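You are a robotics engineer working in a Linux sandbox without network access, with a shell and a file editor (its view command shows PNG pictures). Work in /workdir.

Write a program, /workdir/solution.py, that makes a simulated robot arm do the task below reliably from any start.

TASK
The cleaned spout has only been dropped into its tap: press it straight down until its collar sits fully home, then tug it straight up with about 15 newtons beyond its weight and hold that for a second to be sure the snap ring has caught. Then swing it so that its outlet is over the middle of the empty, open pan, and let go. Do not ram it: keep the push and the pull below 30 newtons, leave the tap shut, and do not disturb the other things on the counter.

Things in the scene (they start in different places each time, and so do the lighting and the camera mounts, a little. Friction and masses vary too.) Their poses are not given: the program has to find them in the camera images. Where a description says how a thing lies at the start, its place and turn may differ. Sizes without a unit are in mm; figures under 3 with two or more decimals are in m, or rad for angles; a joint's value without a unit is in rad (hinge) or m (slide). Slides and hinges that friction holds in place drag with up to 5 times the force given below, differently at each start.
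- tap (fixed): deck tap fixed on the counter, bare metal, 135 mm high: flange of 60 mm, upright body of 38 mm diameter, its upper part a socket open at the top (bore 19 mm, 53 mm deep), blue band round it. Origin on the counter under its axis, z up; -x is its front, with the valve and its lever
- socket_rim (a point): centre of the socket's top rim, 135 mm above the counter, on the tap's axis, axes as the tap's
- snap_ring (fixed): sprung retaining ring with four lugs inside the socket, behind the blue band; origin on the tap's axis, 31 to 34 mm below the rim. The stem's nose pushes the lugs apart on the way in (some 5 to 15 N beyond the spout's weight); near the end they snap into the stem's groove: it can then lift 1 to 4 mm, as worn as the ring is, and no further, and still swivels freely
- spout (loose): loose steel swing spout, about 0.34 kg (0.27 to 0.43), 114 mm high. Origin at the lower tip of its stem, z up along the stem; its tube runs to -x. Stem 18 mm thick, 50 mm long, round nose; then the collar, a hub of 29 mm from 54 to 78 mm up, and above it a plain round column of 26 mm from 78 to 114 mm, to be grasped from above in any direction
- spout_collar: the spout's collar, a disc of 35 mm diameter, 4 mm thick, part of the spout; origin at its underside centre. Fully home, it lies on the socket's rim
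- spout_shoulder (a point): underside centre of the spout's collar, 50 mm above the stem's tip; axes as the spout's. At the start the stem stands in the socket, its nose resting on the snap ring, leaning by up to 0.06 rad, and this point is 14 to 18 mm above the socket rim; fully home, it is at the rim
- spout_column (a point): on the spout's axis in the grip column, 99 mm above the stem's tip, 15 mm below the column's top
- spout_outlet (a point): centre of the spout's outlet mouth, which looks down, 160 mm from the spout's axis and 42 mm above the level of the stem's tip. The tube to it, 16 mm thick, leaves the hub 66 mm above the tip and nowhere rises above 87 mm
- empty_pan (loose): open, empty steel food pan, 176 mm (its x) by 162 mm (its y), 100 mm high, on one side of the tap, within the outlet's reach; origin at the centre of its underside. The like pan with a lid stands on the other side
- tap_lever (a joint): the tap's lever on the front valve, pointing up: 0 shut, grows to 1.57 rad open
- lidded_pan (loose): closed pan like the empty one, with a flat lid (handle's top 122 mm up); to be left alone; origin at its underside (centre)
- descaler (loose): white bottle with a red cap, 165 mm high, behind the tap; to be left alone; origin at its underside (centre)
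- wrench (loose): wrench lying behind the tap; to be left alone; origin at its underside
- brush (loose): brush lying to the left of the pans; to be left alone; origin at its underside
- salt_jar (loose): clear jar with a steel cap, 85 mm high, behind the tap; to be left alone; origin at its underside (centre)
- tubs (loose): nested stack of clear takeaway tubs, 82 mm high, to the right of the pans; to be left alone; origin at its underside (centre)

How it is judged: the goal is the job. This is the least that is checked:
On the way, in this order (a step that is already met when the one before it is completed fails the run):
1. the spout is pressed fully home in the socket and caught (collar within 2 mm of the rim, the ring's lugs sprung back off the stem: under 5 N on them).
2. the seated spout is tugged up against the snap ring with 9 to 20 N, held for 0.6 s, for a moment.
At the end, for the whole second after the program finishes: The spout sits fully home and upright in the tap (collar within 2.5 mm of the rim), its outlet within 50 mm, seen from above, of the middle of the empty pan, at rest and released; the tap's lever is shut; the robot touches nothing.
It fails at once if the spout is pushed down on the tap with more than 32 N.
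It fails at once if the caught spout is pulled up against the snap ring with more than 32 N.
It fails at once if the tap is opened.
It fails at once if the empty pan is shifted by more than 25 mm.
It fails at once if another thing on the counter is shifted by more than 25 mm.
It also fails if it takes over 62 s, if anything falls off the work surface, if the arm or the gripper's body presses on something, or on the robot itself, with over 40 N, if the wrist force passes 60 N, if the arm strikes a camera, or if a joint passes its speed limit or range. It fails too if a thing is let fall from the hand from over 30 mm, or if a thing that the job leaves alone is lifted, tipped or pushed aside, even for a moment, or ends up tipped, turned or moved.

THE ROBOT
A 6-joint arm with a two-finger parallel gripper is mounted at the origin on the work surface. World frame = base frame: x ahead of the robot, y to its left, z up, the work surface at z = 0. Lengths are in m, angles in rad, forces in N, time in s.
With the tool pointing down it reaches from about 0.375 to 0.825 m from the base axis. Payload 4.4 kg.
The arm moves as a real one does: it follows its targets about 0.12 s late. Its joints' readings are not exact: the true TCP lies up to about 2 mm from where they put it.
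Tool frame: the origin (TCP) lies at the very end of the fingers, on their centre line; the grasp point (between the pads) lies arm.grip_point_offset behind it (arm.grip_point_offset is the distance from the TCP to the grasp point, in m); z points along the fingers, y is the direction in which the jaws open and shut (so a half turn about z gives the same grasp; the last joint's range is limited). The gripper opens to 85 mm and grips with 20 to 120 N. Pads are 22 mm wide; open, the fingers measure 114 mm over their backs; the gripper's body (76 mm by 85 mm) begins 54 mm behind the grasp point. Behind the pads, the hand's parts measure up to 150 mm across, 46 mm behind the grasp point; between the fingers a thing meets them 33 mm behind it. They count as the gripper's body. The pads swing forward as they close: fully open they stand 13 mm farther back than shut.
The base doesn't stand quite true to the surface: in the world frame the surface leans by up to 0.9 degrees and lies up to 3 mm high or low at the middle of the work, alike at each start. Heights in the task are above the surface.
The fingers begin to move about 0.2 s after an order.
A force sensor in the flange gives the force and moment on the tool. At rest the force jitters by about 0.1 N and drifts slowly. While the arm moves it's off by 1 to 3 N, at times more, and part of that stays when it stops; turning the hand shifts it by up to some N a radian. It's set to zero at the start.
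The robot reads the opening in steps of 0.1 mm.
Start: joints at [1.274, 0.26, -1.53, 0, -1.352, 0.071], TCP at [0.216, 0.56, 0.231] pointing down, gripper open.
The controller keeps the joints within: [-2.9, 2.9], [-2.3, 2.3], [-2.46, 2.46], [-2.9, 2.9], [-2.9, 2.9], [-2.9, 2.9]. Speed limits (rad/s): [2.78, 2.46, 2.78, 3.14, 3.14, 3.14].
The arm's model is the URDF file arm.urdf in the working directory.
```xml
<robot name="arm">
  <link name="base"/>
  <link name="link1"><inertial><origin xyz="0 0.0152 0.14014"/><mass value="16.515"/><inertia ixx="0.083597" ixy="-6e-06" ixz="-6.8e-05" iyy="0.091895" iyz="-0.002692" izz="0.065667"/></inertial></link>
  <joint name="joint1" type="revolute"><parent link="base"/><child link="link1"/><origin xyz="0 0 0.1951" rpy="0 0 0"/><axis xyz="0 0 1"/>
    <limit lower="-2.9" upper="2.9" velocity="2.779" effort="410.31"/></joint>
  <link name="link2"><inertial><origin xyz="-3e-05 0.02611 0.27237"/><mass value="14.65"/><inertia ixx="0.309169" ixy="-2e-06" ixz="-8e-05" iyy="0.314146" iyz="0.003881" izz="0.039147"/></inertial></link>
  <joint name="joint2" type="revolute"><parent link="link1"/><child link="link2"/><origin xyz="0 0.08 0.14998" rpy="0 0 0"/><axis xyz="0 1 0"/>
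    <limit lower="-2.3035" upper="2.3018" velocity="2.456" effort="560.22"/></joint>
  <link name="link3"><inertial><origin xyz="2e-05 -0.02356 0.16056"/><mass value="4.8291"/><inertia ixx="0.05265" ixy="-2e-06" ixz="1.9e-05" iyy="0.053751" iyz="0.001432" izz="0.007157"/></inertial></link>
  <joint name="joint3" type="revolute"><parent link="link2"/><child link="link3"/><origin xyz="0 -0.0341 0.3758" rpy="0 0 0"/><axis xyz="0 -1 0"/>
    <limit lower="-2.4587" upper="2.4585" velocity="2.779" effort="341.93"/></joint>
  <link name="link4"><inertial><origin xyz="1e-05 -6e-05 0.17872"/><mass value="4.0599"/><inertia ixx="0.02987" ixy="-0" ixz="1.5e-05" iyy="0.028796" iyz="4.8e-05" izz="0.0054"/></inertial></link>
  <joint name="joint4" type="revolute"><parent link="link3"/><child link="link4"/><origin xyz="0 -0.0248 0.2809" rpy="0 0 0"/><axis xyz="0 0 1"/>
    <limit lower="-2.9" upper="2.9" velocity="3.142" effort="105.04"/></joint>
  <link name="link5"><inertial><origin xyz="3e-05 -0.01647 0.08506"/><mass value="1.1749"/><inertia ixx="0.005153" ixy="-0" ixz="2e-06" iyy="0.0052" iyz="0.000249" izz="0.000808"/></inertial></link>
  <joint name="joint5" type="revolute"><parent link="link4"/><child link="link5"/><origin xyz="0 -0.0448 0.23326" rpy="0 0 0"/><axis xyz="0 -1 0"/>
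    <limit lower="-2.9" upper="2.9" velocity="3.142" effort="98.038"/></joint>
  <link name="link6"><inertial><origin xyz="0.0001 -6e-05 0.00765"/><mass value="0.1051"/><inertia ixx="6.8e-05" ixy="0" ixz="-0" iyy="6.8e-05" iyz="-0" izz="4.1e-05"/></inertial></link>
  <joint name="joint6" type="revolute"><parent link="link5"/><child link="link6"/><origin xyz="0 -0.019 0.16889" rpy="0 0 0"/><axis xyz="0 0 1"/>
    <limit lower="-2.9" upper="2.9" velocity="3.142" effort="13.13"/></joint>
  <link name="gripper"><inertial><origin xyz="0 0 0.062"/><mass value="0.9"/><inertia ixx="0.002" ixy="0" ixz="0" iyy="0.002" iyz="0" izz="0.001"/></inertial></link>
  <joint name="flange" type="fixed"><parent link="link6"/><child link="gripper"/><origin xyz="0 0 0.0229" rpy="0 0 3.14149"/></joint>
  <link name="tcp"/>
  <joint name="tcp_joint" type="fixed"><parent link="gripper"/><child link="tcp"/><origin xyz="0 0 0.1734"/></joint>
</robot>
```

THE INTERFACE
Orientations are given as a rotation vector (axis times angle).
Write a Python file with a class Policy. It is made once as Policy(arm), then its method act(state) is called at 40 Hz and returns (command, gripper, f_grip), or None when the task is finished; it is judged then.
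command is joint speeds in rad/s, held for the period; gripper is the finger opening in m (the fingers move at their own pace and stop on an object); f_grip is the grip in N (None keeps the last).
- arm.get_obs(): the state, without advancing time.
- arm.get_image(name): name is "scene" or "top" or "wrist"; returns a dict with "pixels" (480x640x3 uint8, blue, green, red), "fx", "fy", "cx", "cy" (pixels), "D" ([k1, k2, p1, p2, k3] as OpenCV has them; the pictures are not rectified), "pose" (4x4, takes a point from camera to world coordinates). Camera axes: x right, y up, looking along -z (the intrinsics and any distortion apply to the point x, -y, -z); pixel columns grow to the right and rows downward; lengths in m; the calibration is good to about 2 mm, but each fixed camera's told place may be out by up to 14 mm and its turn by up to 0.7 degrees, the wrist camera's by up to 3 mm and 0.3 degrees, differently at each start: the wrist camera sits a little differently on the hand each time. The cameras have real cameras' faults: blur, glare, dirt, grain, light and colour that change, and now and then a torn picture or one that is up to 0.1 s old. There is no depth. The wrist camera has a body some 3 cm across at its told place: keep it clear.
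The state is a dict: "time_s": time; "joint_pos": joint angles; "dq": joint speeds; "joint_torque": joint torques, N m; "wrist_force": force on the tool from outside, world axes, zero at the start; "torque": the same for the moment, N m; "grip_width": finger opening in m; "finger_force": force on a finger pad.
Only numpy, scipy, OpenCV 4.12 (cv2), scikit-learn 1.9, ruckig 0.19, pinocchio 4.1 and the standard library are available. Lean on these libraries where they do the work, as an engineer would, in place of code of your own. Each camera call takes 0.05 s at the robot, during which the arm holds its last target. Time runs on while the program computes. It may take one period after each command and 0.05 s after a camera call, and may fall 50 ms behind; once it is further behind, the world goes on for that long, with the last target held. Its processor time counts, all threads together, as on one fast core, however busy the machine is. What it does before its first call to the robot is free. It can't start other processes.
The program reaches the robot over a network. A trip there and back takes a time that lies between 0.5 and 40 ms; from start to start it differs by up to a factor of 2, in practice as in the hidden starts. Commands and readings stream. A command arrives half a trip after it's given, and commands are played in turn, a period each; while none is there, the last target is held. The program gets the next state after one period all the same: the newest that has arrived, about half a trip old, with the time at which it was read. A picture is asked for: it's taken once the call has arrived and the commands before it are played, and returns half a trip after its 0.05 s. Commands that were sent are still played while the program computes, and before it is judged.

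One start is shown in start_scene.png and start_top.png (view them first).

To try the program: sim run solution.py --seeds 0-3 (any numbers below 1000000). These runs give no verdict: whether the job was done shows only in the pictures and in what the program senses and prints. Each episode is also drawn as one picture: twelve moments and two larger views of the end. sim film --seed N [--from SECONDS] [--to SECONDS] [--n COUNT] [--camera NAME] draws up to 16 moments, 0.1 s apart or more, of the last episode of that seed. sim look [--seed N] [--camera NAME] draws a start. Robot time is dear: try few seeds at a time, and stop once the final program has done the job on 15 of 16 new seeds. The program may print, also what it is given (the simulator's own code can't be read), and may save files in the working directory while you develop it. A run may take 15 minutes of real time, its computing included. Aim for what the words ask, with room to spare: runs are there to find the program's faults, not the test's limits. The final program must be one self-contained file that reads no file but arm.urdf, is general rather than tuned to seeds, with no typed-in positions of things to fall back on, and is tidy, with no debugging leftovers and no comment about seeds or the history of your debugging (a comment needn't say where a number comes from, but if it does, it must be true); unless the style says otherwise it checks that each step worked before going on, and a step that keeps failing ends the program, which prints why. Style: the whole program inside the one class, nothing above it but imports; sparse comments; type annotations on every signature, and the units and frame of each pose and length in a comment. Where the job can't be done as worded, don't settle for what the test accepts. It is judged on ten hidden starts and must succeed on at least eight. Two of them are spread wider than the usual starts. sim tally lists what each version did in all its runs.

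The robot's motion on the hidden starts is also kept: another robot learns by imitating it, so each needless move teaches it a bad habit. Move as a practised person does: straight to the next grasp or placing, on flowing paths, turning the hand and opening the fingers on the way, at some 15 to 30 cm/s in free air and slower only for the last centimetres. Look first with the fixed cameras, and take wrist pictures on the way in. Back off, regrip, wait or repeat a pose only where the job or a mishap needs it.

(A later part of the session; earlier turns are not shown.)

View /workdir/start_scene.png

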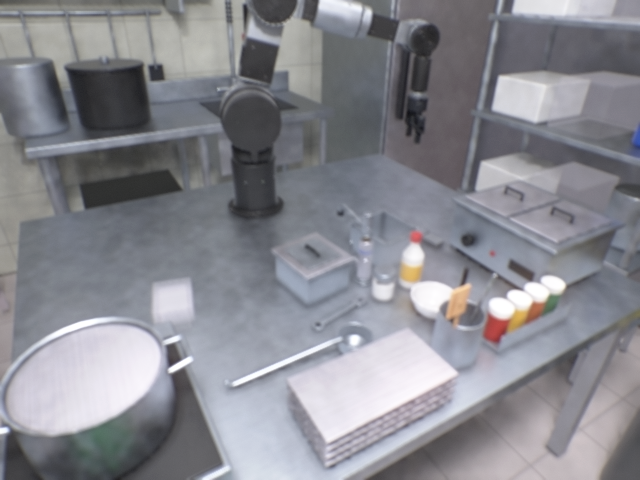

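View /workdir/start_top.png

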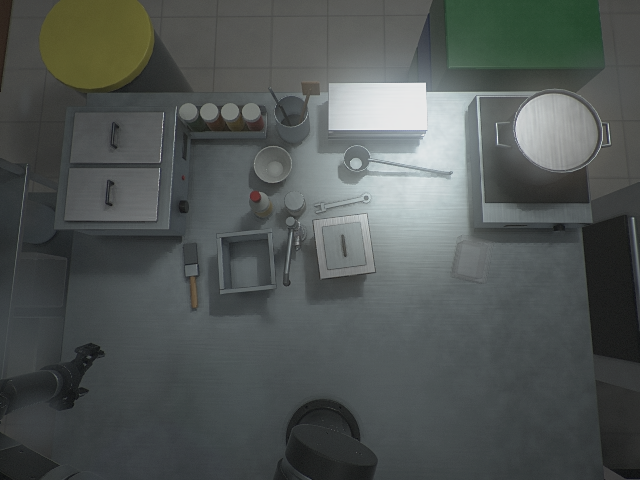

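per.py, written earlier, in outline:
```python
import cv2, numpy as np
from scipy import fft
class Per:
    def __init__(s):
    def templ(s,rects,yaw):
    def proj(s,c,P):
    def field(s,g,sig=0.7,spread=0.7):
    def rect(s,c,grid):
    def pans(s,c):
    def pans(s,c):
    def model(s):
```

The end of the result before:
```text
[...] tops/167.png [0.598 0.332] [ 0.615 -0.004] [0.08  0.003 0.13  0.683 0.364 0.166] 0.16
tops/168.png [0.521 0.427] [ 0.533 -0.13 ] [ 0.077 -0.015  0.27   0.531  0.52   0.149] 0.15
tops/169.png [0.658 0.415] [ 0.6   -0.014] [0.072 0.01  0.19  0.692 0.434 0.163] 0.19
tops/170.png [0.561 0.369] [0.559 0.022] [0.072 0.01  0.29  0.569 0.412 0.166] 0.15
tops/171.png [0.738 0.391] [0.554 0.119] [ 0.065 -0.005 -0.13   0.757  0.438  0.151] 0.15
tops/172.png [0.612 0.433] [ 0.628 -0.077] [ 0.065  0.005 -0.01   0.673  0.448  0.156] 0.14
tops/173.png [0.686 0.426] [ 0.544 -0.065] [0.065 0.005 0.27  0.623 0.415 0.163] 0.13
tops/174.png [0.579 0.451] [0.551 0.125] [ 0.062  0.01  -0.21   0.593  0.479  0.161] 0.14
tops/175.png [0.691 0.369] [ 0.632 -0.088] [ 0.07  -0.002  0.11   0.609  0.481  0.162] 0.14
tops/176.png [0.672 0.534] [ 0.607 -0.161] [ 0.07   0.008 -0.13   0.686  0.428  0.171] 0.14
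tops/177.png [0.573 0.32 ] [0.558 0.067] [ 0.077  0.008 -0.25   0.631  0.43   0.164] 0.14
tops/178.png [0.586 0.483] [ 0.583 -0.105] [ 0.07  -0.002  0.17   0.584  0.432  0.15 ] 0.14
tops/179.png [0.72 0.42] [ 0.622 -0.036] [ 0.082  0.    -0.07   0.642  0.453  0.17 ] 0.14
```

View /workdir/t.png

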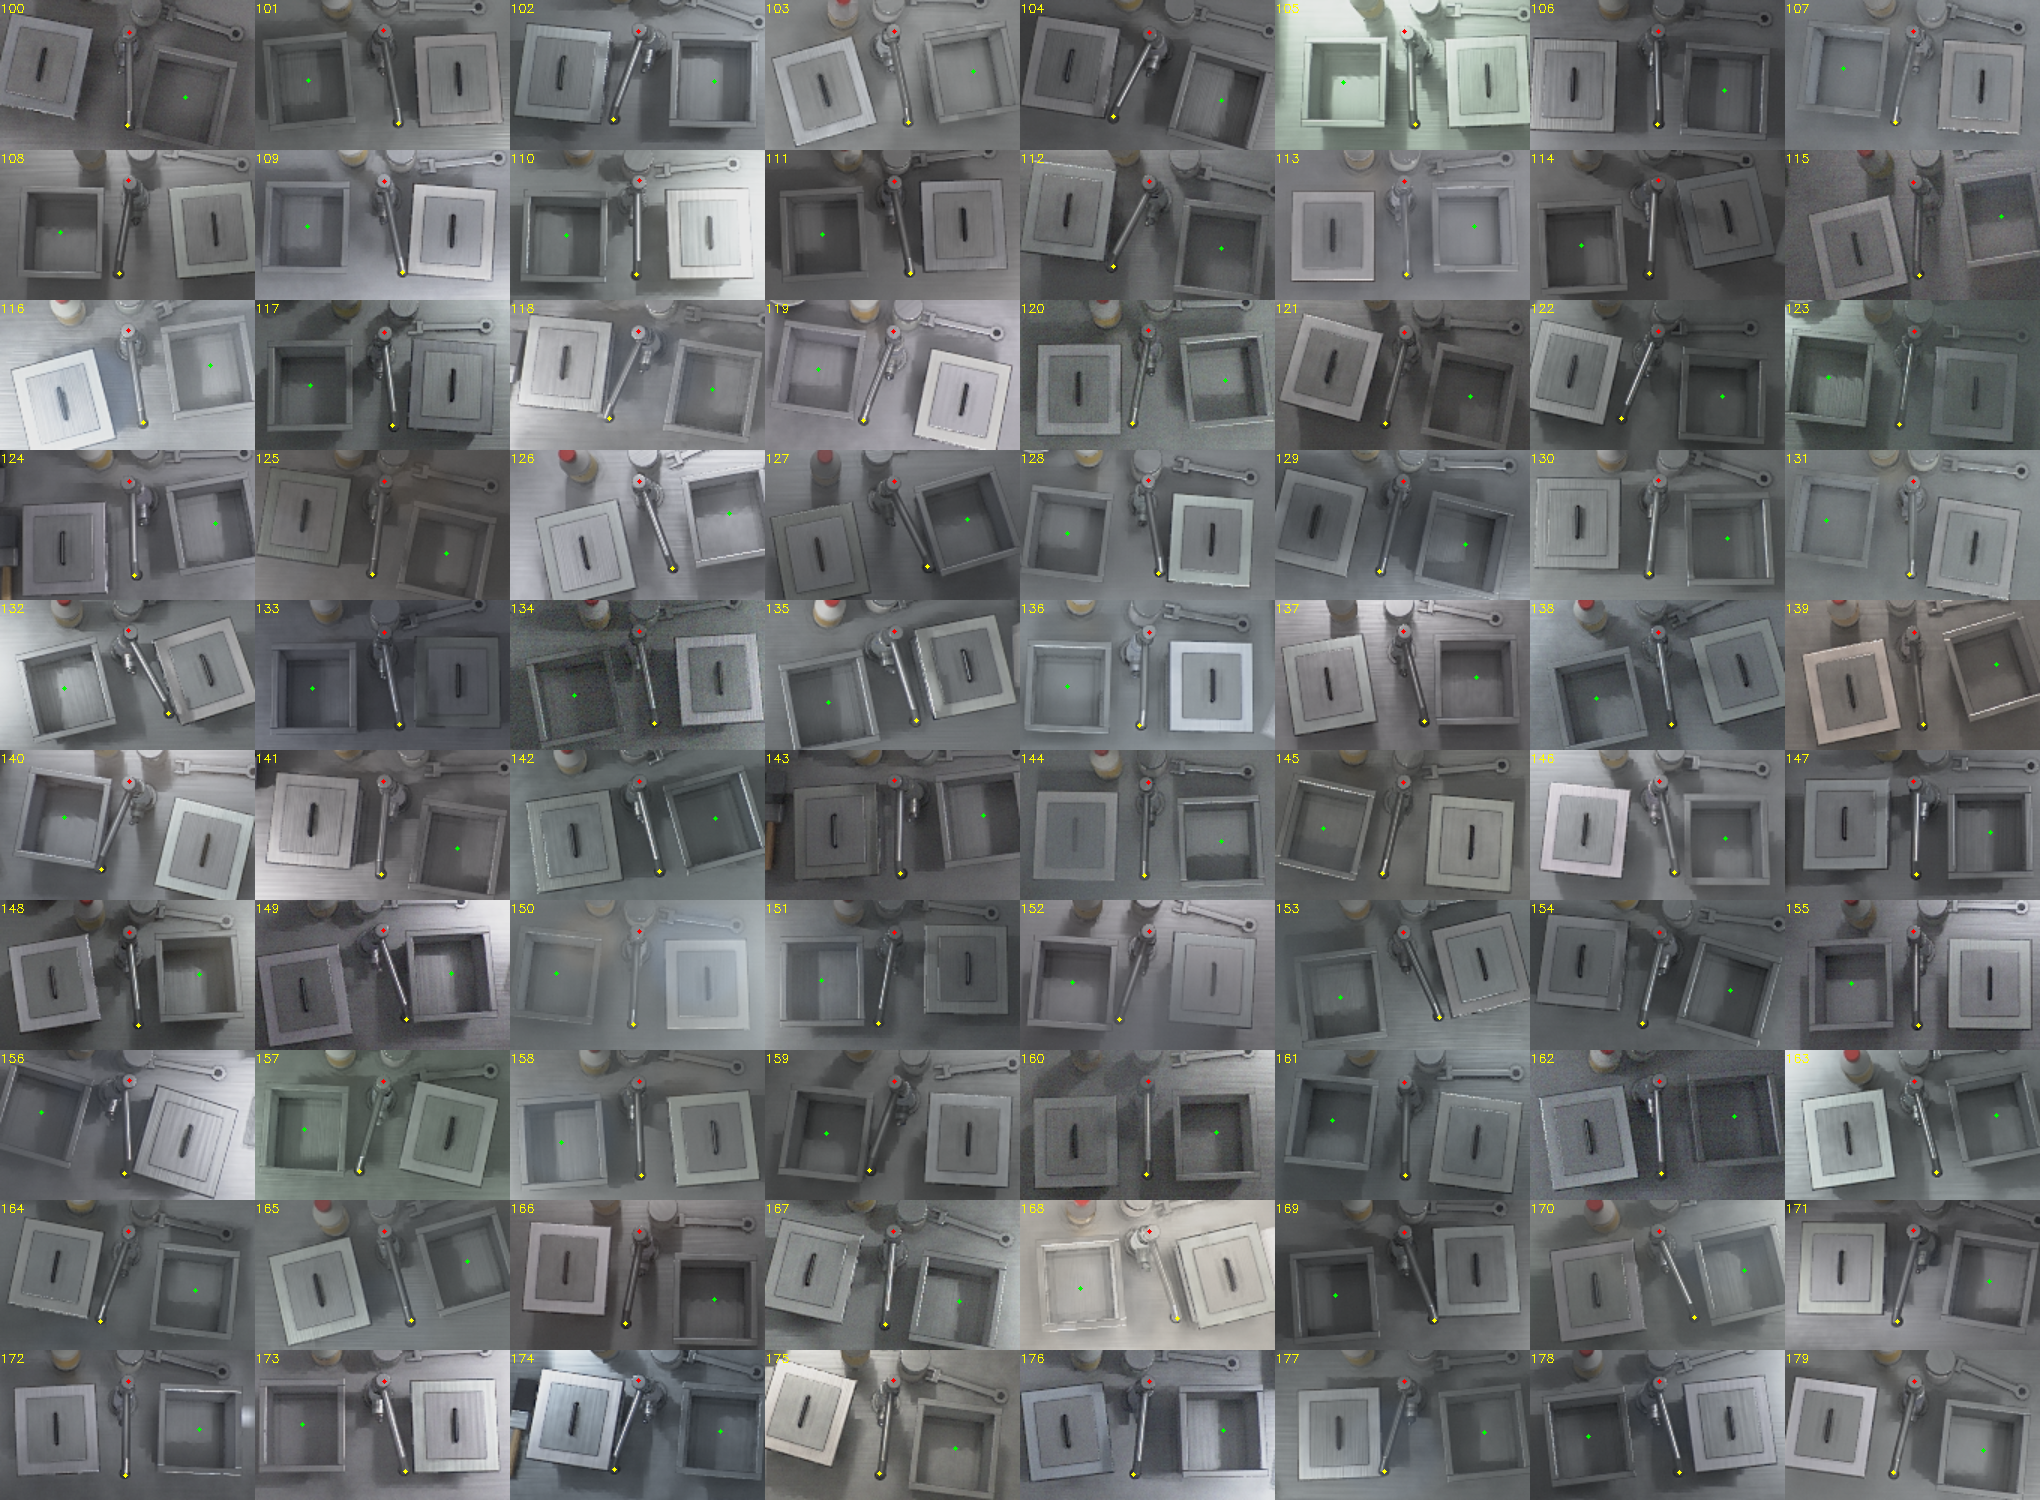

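```bash
cd /workdir; (cat per.py; cat <<'E'
import pinocchio as pin, ruckig, pickle, time
class Policy:
    def __init__(s,arm):
        s.arm=arm;s.P=Per();s.m=pin.buildModelFromUrdf('arm.urdf');s.d=s.m.createData();s.f=s.m.getFrameId('tcp');s.g=None
    def fk(s,q):
        pin.framesForwardKinematics(s.m,s.d,q);return s.d.oMf[s.f].copy()
    def act(s,st):
        s.st=st
        if s.g is None:s.g=s.run()
        return next(s.g,None)
    def step(s,x):
        c,n=np.cos(x[3]),np.sin(x[3]);R=np.array([[c,n,0],[n,-c,0],[0,0,-1]]);q=s.q.copy()
        for _ in range(2):
            T=s.fk(q);J=pin.computeFrameJacobian(s.m,s.d,q,s.f,pin.LOCAL_WORLD_ALIGNED)
            q+=np.linalg.solve(J,np.r_[x[:3]-T.translation,pin.log3(R@T.rotation.T)])
        v=(q-s.q)*40;s.q=q;s.x=np.array(x);s.log.append(np.r_[s.st['time_s'],x,s.fk(s.st['joint_pos']).translation,s.st['wrist_force']]);return v,0.085,40
    def move(s,x):
        o=ruckig.Ruckig(4);i=ruckig.InputParameter(4);i.current_position=s.x;i.target_position=x
        i.max_velocity=[.26,.26,.2,1.5];i.max_acceleration=[.7,.7,.7,4];i.max_jerk=[4,4,4,20];t=ruckig.Trajectory(4);o.calculate(i,t)
        for k in np.arange(.025,t.duration+.025,.025):
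            if t.duration>2 and .5<t.duration-k<=.525:s.snap()
            yield s.step(np.array(t.at_time(min(k,t.duration))[0]))
    def snap(s):
        c=s.arm.get_image('wrist');c['st']=s.st;c['st2']=s.arm.get_obs();s.ims.append(c)
    def run(s):
        s.log=[];s.ims=[];s.q=s.st['joint_pos'].copy();T=s.fk(s.q);s.x=np.r_[T.translation,np.arctan2(T.rotation[1,0],T.rotation[0,0])]
        tops=[s.arm.get_image('top') for _ in range(3)];c=dict(tops[0]);c['pixels']=np.median([t['pixels'] for t in tops],0)
        o=s.P.pans(c);C,y,inf=s.P.spout(c,o);print(s.x,C,y,inf)
        w=lambda a:(a+np.pi)%(2*np.pi)-np.pi
        yaw=s.x[3]+w(2*(y+np.pi/2-s.x[3]))/2
        if o['open'][1]<C[1]:yaw-=np.pi
        for h in(.07,.02):
            yield from s.move(np.r_[C+[0,0,h],yaw])
            s.snap()
            for _ in range(10):yield s.step(s.x)
            s.snap()
        pickle.dump(dict(tops=tops,ims=s.ims,log=np.array(s.log),C=C,y=y,o=o),open('data/c1_%d.pkl'%(time.time()*1000),'wb'))
E
) > cap1.py; sim run cap1.py --seeds 0-3; python3 -c "
import pickle,glob,cv2,numpy as np
np.set_printoptions(precision=4,suppress=True,linewidth=200)
D=[pickle.load(open(f,'rb')) for f in sorted(glob.glob('data/c1*'))]
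cv2.imwrite('t.png',np.vstack([np.hstack([d['ims'][k]['pixels'] for k in(0,2,4)]) for d in D]))
print(D[0]['log'][::3])
for c in D[0]['ims']:print(c['pose'][:3,3],c['st']['time_s'],c['st2']['time_s'])
"
```

View /workdir/t.png

```text
seed 0: ran (6.43 s, 0.2 s of it while the program computed)
  peaks (forces smoothed over 0.04 s; joint_speed as a share of its limit): {'wrist_N': 1.17, 'joint_speed': 0.23}
  printed:
    [0.21564293 0.55957633 0.23073926 1.20300409] [ 0.59785624 -0.14651707  0.215     ] 3.0493036646187726 [0.09       0.0075     0.15       0.67602545 0.46648344 0.17565805]
seed 1: ran (5.37 s, 0.18 s of it while the program computed)
  peaks (forces smoothed over 0.04 s; joint_speed as a share of its limit): {'wrist_N': 1.24, 'joint_speed': 0.31}
  printed:
    [0.21563591 0.55956756 0.23071902 1.20297968] [0.55013552 0.1608973  0.215     ] -2.82179758206576 [7.75000000e-02 3.46944695e-17 1.10000000e-01 7.31297255e-01
     4.16330636e-01 1.63949687e-01]
seed 2: ran (6.18 s, 0.23 s of it while the program computed)
  peaks (forces smoothed over 0.04 s; joint_speed as a share of its limit): {'wrist_N': 1.16, 'joint_speed': 0.23}
  printed:
    [0.21561726 0.55957238 0.23072322 1.20298562] [ 0.59639315 -0.07495182  0.215     ] 2.965567810588742 [ 0.0775     -0.0075     -0.01        0.60048074  0.41204366  0.14932725]
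seed 3: ran (6.18 s, 0.23 s of it while the program computed)
  peaks (forces smoothed over 0.04 s; joint_speed as a share of its limit): {'wrist_N': 1.17, 'joint_speed': 0.24}
  printed:
    [0.21562935 0.5595757  0.23071661 1.20299218] [ 0.60996104 -0.07497706  0.215     ] -3.128115872431203 [ 0.07       -0.0025     -0.07        0.73586887  0.43320122  0.15843403]
seed 0 drawn, picture: /workdir/pics/film_6_0.png
seed 1 drawn, picture: /workdir/pics/film_6_1.png
seed 2 drawn, picture: /workdir/pics/film_6_2.png
seed 3 drawn, picture: /workdir/pics/film_6_3.png
4 run
[[ 0.      0.2156  0.5596  0.2307  1.2029  0.2156  0.5596  0.2307  0.      0.      0.    ]
 [ 0.4167  0.2163  0.5589  0.2314  1.1996  0.2156  0.5596  0.2307  0.3751  0.3968 -0.2295]
 [ 0.4917  0.2192  0.556   0.2332  1.1851  0.2157  0.5596  0.2307 -0.0316 -0.3223 -0.3492]
 [ 0.5667  0.2258  0.5494  0.2352  1.1513  0.2159  0.5596  0.2314  0.0058  0.5798  0.141 ]
 [ 0.6417  0.2362  0.5389  0.2372  1.0951  0.2191  0.5588  0.234  -1.1096  1.0715 -0.7483]
 [ 0.7167  0.2493  0.5247  0.2392  1.0164  0.2267  0.5541  0.2372 -0.7371  1.1052 -1.3108]
 [ 0.7917  0.2634  0.508   0.2412  0.9184  0.2377  0.5435  0.2396 -1.2036  0.9959 -0.0456]
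 [ 0.8667  0.2776  0.4904  0.2431  0.8092  0.251   0.5287  0.2417 -1.2549  0.792  -1.0624]
 [ 0.9417  0.2918  0.4728  0.2451  0.6967  0.2654  0.5116  0.2439 -1.7896  1.0676 -0.3444]
 [ 1.0167  0.306   0.4553  0.2471  0.5842  0.28    0.4936  0.2467 -1.2796 -1.1683  0.7364]
 [ 1.0917  0.3203  0.4377  0.2491  0.4717  0.2945  0.4757  0.2496 -3.5508  0.3908  0.2148]
 [ 1.1667  0.3345  0.4201  0.2511  0.3592  0.309   0.458   0.2524 -4.0984 -0.9484 -1.6848]
 [ 1.2417  0.3487  0.4025  0.2531  0.2467  0.3234  0.4404  0.2548 -3.1937 -0.4519 -0.4878]
 [ 1.3167  0.3629  0.385   0.2551  0.1342  0.3378  0.4228  0.2567 -3.351  -0.6808  1.5115]
 [ 1.3917  0.3771  0.3674  0.2571  0.0217  0.3521  0.405   0.2585 -2.5978  0.3281 -0.4363]
 [ 1.4667  0.3913  0.3498  0.259  -0.0908  0.3664  0.3873  0.2603 -3.403   1.1704 -1.3513]
 [ 1.5417  0.4055  0.3322  0.261  -0.2033  0.3807  0.3695  0.2622 -4.6235  0.4423  0.3059]
 [ 1.6167  0.4197  0.3147  0.263  -0.3158  0.395   0.3518  0.2642 -6.2462  2.6879 -1.4361]
 [ 1.6917  0.434   0.2971  0.265  -0.4283  0.4089  0.3337  0.2656 -5.7147  0.5204 -0.0029]
 [ 1.7667  0.4482  0.2795  0.267  -0.5408  0.4219  0.3148  0.2657 -6.6781  2.0213  0.1025]
 [ 1.8417  0.4624  0.2619  0.269  -0.6533  0.4345  0.2958  0.2665 -5.7649  2.074   1.9208]
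 [ 1.9167  0.4766  0.2443  0.271  -0.7658  0.4481  0.2778  0.2694 -6.1795  1.9817  0.8956]
 [ 1.9917  0.4908  0.2268  0.273  -0.8781  0.4626  0.2605  0.2729 -6.8043  2.686  -0.0682]
 [ 2.1167  0.505   0.2093  0.2749 -0.9858  0.4855  0.2334  0.2769 -6.2402  2.3392 -0.3138]
 [ 2.1917  0.5191  0.1929  0.2769 -1.0808  0.4949  0.2217  0.2775 -5.4826  5.5267 -0.9312]
 [ 2.2667  0.5318  0.1793  0.2789 -1.1553  0.5054  0.208   0.2785 -5.8668  3.8112  0.6698]
 [ 2.3417  0.5415  0.1695  0.2809 -1.2073  0.5183  0.1927  0.2808 -6.708   4.7225  0.366 ]
 [ 2.4167  0.5474  0.1637  0.2829 -1.2371  0.5312  0.179   0.2833 -6.0478  2.3855  1.1135]
 [ 2.4917  0.5497  0.1613  0.2846 -1.2489  0.5416  0.169   0.2848 -5.5002  4.5588 -0.0438]
 [ 2.5667  0.5501  0.1609  0.285  -1.251   0.5476  0.1631  0.2854 -5.7808  4.1198 -0.7515]
 [ 2.6917  0.5501  0.1609  0.285  -1.251   0.5503  0.1611  0.2854 -6.44    4.9169 -0.2196]
 [ 2.7667  0.5501  0.1609  0.285  -1.251   0.55    0.1609  0.2854 -6.7149  4.6434 -0.1657]
 [ 2.8417  0.5501  0.1609  0.285  -1.251   0.5499  0.1609  0.2855 -6.599   4.8927 -0.1902]
 [ 2.9167  0.5501  0.1609  0.285  -1.251   0.5498  0.1608  0.2854 -6.5168  4.9118 -0.1235]
 [ 3.0417  0.5501  0.1609  0.2843 -1.251   0.5497  0.1608  0.2855 -6.7487  4.6491 -0.3871]
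 [ 3.1167  0.5501  0.1609  0.2814 -1.251   0.5497  0.1608  0.2854 -6.4594  4.835  -0.064 ]
 [ 3.1917  0.5501  0.1609  0.275  -1.251   0.5497  0.1608  0.2855 -6.5319  4.6391 -0.2783]
 [ 3.2667  0.5501  0.1609  0.2659 -1.251   0.5503  0.1611  0.2853 -7.4434  4.4551 -0.0432]
 [ 3.3417  0.5501  0.1609  0.2558 -1.251   0.554   0.1624  0.2824 -6.649   4.6852  0.7139]
 [ 3.4167  0.5501  0.1609  0.2464 -1.251   0.5545  0.1626  0.2731 -4.8273  5.0618  1.817 ]
 [ 3.4917  0.5501  0.1609  0.2394 -1.251   0.5523  0.1618  0.2596 -6.0803  3.8802 -1.096 ]
 [ 3.5667  0.5501  0.1609  0.2359 -1.251   0.5496  0.1608  0.2464 -7.1855  4.0486 -1.6981]
 [ 3.6417  0.5501  0.1609  0.235  -1.251   0.548   0.1602  0.237  -5.6334  4.1571 -1.8122]
 [ 3.7167  0.5501  0.1609  0.235  -1.251   0.548   0.1602  0.233  -6.4385  4.358  -0.7495]
 [ 3.8417  0.5501  0.1609  0.235  -1.251   0.549   0.1605  0.2326 -6.414   4.7574 -0.0405]
 [ 3.9167  0.5501  0.1609  0.235  -1.251   0.5491  0.1606  0.2327 -6.5237  5.118  -0.0015]
 [ 3.9917  0.5501  0.1609  0.235  -1.251   0.5492  0.1606  0.2326 -6.5303  4.7759  0.0223]]
[0.5098 0.1991 0.417 ] 2.0167 2.0667
[0.558  0.0917 0.4284] 2.6167 2.6667
[0.5582 0.0913 0.4284] 2.9167 2.9667
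[0.5576 0.0911 0.3761] 3.7167 3.7667
[0.5584 0.0914 0.3757] 4.0167 4.0667
```

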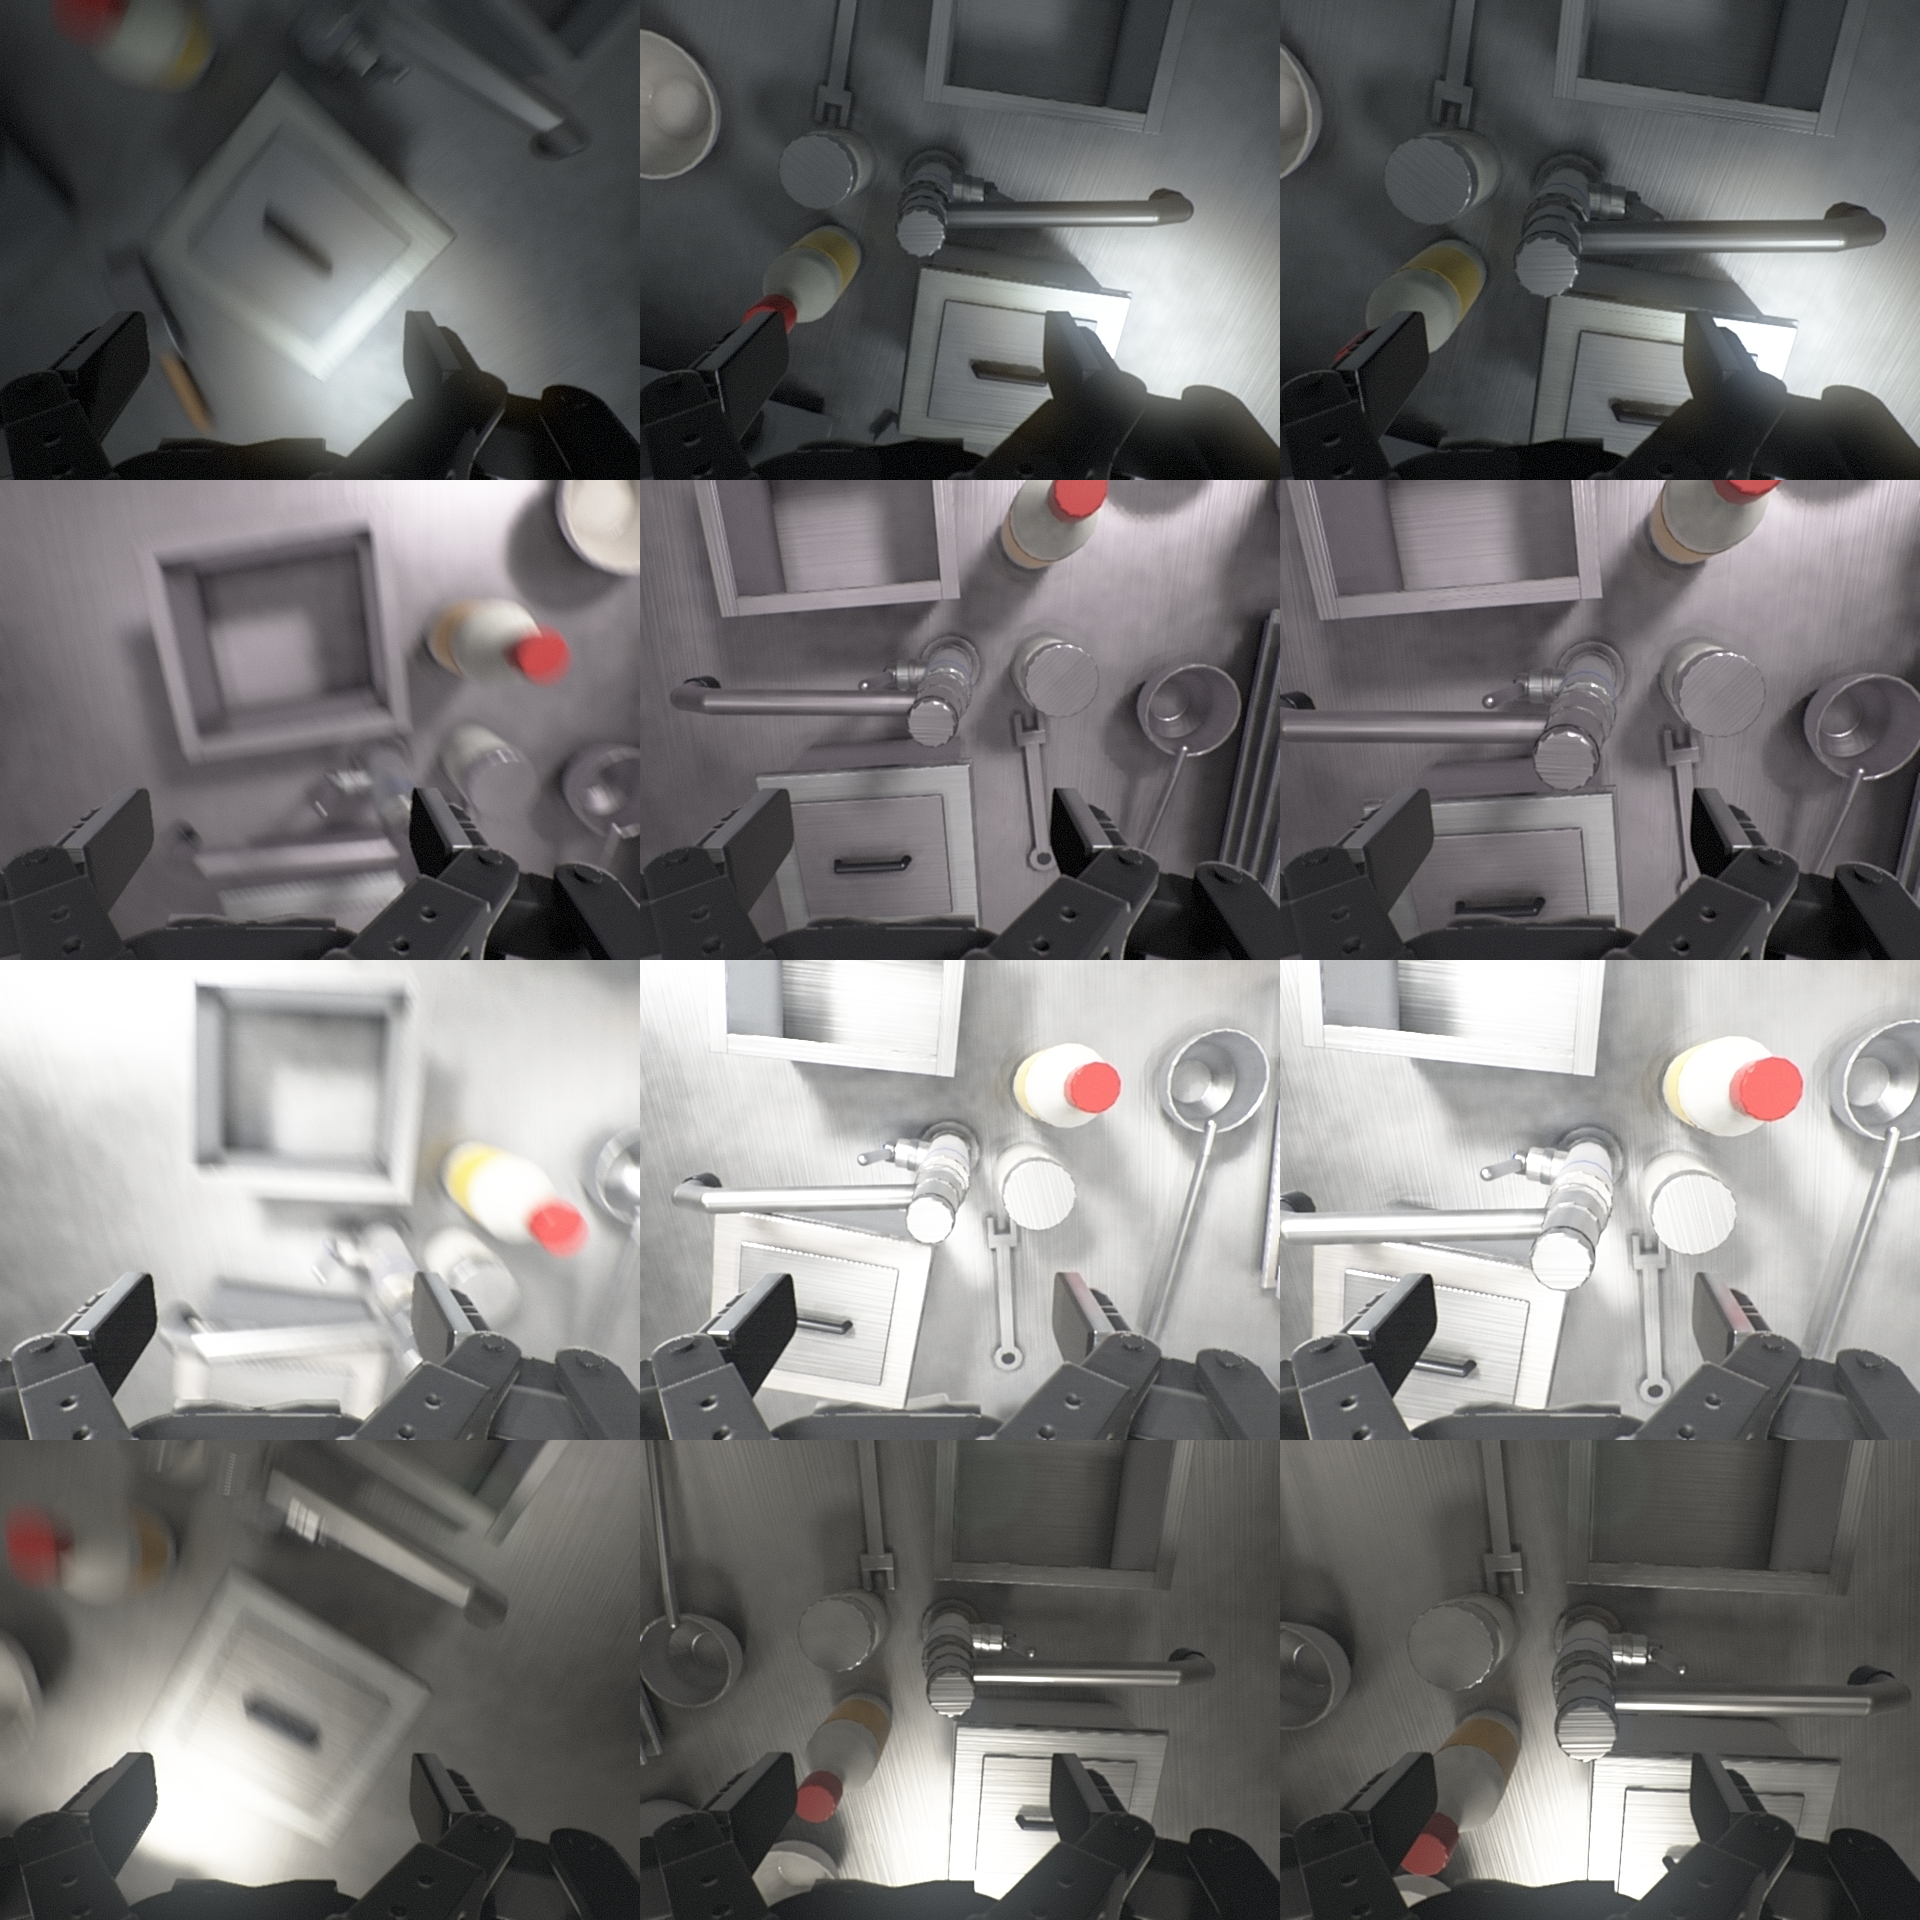

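```bash
cd /workdir; cat > t2.py <<'E'
from per import *
import pickle,glob,time
np.set_printoptions(precision=4,suppress=True,linewidth=200)
s=Per()
def model(yaw,view,lean=.04):
    e=np.array([np.cos(yaw),np.sin(yaw),0]);up=np.array([0,0,1.]);e,up=e-lean*up,up+lean*e;n=np.cross(up,e)
    P=[];T=[]
    def ring(r,h,N,lim):
        a=np.linspace(0,2*np.pi,N,endpoint=False)[:,None];R=np.cos(a)*e+np.sin(a)*n
        R=R[R[:,:2]@view[:2]/np.linalg.norm(view[:2])>lim];P.append(r*R+h*up);T.append(np.cross(up,R))
    ring(.013,0,48,-2);ring(.0145,-.036,16,0);ring(.0175,-.062,16,0)
    d=e+.09*up;w=np.cross(d,view);w/=np.linalg.norm(w);r=np.linspace(.025,.135,12)[:,None]
    for k in(-1,1):P.append(r*d-.048*up+k*.008*w);T.append(d+0*r)
    return np.vstack(P),np.vstack(T)
def search(c,F,C0,off,yaws,dzs):
    best=(-1,);A=[]
    for dz in dzs:
        C1=C0+[0,0,dz]
        for y in yaws:
            P,T=model(y,c['pose'][:3,3]-C1);W=P+C1;uv=s.proj(c,W);t=s.proj(c,W+1e-3*T)-uv;th=2*np.arctan2(t[:,1],t[:,0])
            J=np.array([(s.proj(c,W+d)-s.proj(c,W-d)).ravel()/.01 for d in np.eye(3)[:2]*.005])
            f=cv2.remap(F,(off@J+uv.ravel()).reshape(len(off),-1,2),None,cv2.INTER_LINEAR)
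            S=f.reshape(len(off),-1)@np.c_[np.cos(th),-np.sin(th)].ravel()/len(P);i=S.argmax();A.append(S)
            if S[i]>best[0]:best=(S[i],C1+[*off[i],0],y,i)
    A=np.max(A,0);far=np.linalg.norm(off-off[best[3]],axis=1)>.005
    return best[:3]+(A[far].max() if far.any() else 0,)
def G(r,h):
    a=np.arange(-r,r+h/2,h);return np.stack(np.meshgrid(a,a),-1).reshape(-1,2).astype('f4')
rows=[]
for f in sorted(glob.glob('data/c1*')):
    d=pickle.load(open(f,'rb'));row=[]
    for k in (1,2,3,4):
        c=d['ims'][k];t=time.process_time();g=cv2.cvtColor(c['pixels'].astype('f4'),cv2.COLOR_BGR2GRAY)
        F=cv2.merge(list(s.field(g,1,.7)));F1=cv2.GaussianBlur(F,(0,0),1.3)
        r=search(c,F1,d['C'],G(.035,.0014),d['y']+np.arange(-.06,.061,.02),[0])
        r2=search(c,F,r[1],G(.004,.0004),r[2]+np.arange(-.02,.021,.01),np.arange(-.012,.0121,.003))
        print(np.array([r[0],r[3],r2[0]]),r[1],r2[1],r2[1]-d['C'],round(r2[2]-d['y'],3),round(time.process_time()-t,3))
        im=cv2.resize(c['pixels'],None,fx=3,fy=3,interpolation=cv2.INTER_CUBIC);P,T=model(r2[2],c['pose'][:3,3]-r2[1]);uv=(s.proj(c,P+r2[1])+.5)*3
        for p in uv:cv2.circle(im,tuple(p.astype(int).tolist()),1,(0,0,255),-1)
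        x=0 if uv[-1,0]<800 else 680
        if k%2==0:row.append(im[480:1020,x:x+1040])
    rows.append(np.hstack(row))
cv2.imwrite('t.png',np.vstack(rows))
E
OMP_NUM_THREADS=1 python3 t2.py
```

View /workdir/t.png

```text
[0.5329 0.3409 0.7134] [0.5599 0.1497 0.215 ] [0.5599 0.1537 0.203 ] [ 0.0098 -0.0072 -0.012 ] 0.02 0.062
[0.5126 0.3146 0.6859] [0.5613 0.1497 0.215 ] [0.5601 0.1537 0.203 ] [ 0.01   -0.0072 -0.012 ] 0.02 0.061
[0.4949 0.3084 0.5829] [0.5613 0.1483 0.215 ] [0.5609 0.1475 0.218 ] [ 0.0108 -0.0134  0.003 ] -0.01 0.055
[0.5138 0.3143 0.5874] [0.5613 0.1483 0.215 ] [0.5601 0.1523 0.209 ] [ 0.01   -0.0086 -0.006 ] 0.01 0.055
[0.5026 0.3227 0.6141] [ 0.6086 -0.0652  0.215 ] [ 0.6086 -0.0688  0.206 ] [-0.0014  0.0062 -0.009 ] -0.01 0.058
[0.5122 0.3176 0.618 ] [ 0.6086 -0.0652  0.215 ] [ 0.609  -0.0692  0.206 ] [-0.001   0.0058 -0.009 ] -0.02 0.055
[0.5039 0.3268 0.6105] [ 0.61   -0.0666  0.215 ] [ 0.6092 -0.0678  0.212 ] [-0.0008  0.0072 -0.003 ] -0.01 0.055
[0.4834 0.3088 0.6129] [ 0.61  -0.068  0.215] [ 0.6088 -0.0692  0.209 ] [-0.0012  0.0058 -0.006 ] -0.02 0.056
[0.5666 0.3282 0.6824] [ 0.5951 -0.1465  0.215 ] [ 0.5947 -0.1489  0.209 ] [-0.0032 -0.0024 -0.006 ] 0.02 0.054
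[0.6101 0.3312 0.7266] [ 0.5951 -0.1465  0.215 ] [ 0.5951 -0.1477  0.212 ] [-0.0028 -0.0012 -0.003 ] 0.01 0.051
[0.6116 0.3016 0.7281] [ 0.5951 -0.1465  0.215 ] [ 0.5951 -0.1481  0.212 ] [-0.0028 -0.0016 -0.003 ] 0.01 0.052
[0.5865 0.2966 0.7174] [ 0.5951 -0.1465  0.215 ] [ 0.5955 -0.1481  0.212 ] [-0.0024 -0.0016 -0.003 ] 0.01 0.055
[0.4695 0.3602 0.5812] [ 0.5866 -0.0778  0.215 ] [ 0.5878 -0.0742  0.209 ] [-0.0086  0.0008 -0.006 ] 0.0 0.052
[0.5007 0.3971 0.6126] [ 0.5866 -0.0778  0.215 ] [ 0.5878 -0.0742  0.209 ] [-0.0086  0.0008 -0.006 ] 0.0 0.049
[0.4926 0.3563 0.5811] [ 0.5866 -0.0792  0.215 ] [ 0.5862 -0.0796  0.218 ] [-0.0102 -0.0046  0.003 ] -0.02 0.049
[0.4824 0.3515 0.5703] [ 0.5866 -0.0778  0.215 ] [ 0.5862 -0.0798  0.218 ] [-0.0102 -0.0048  0.003 ] -0.02 0.05
```

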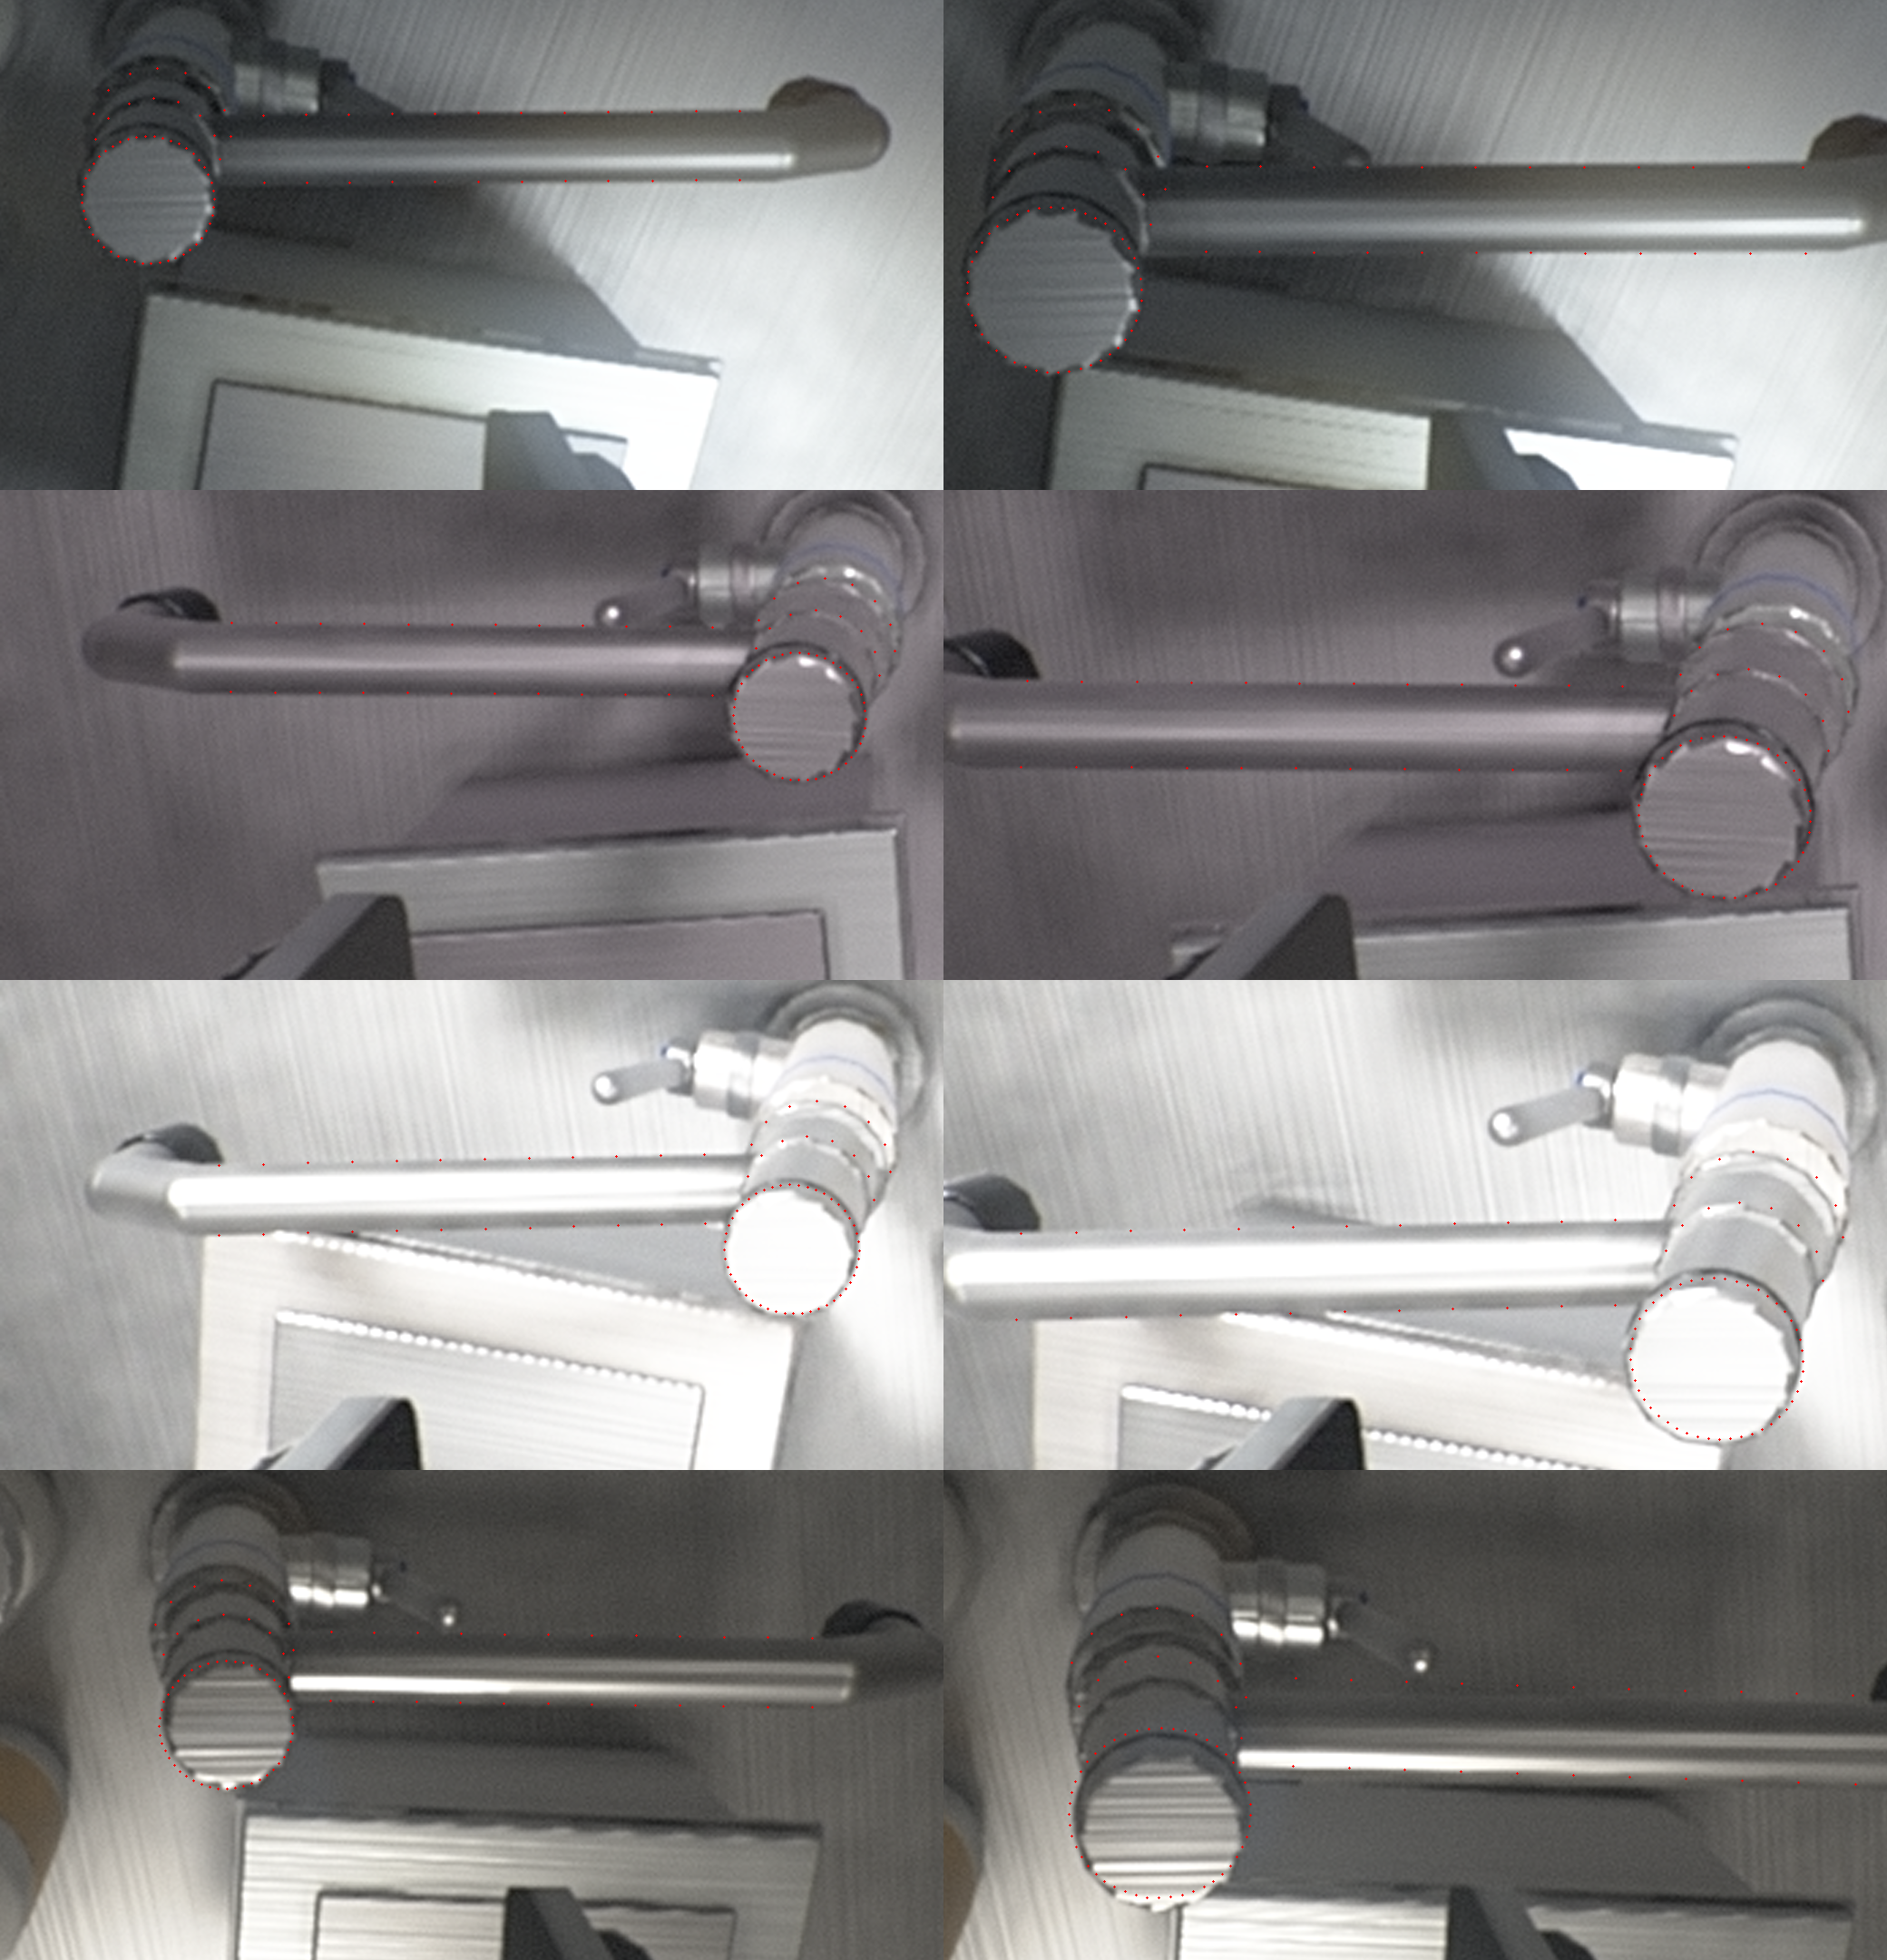

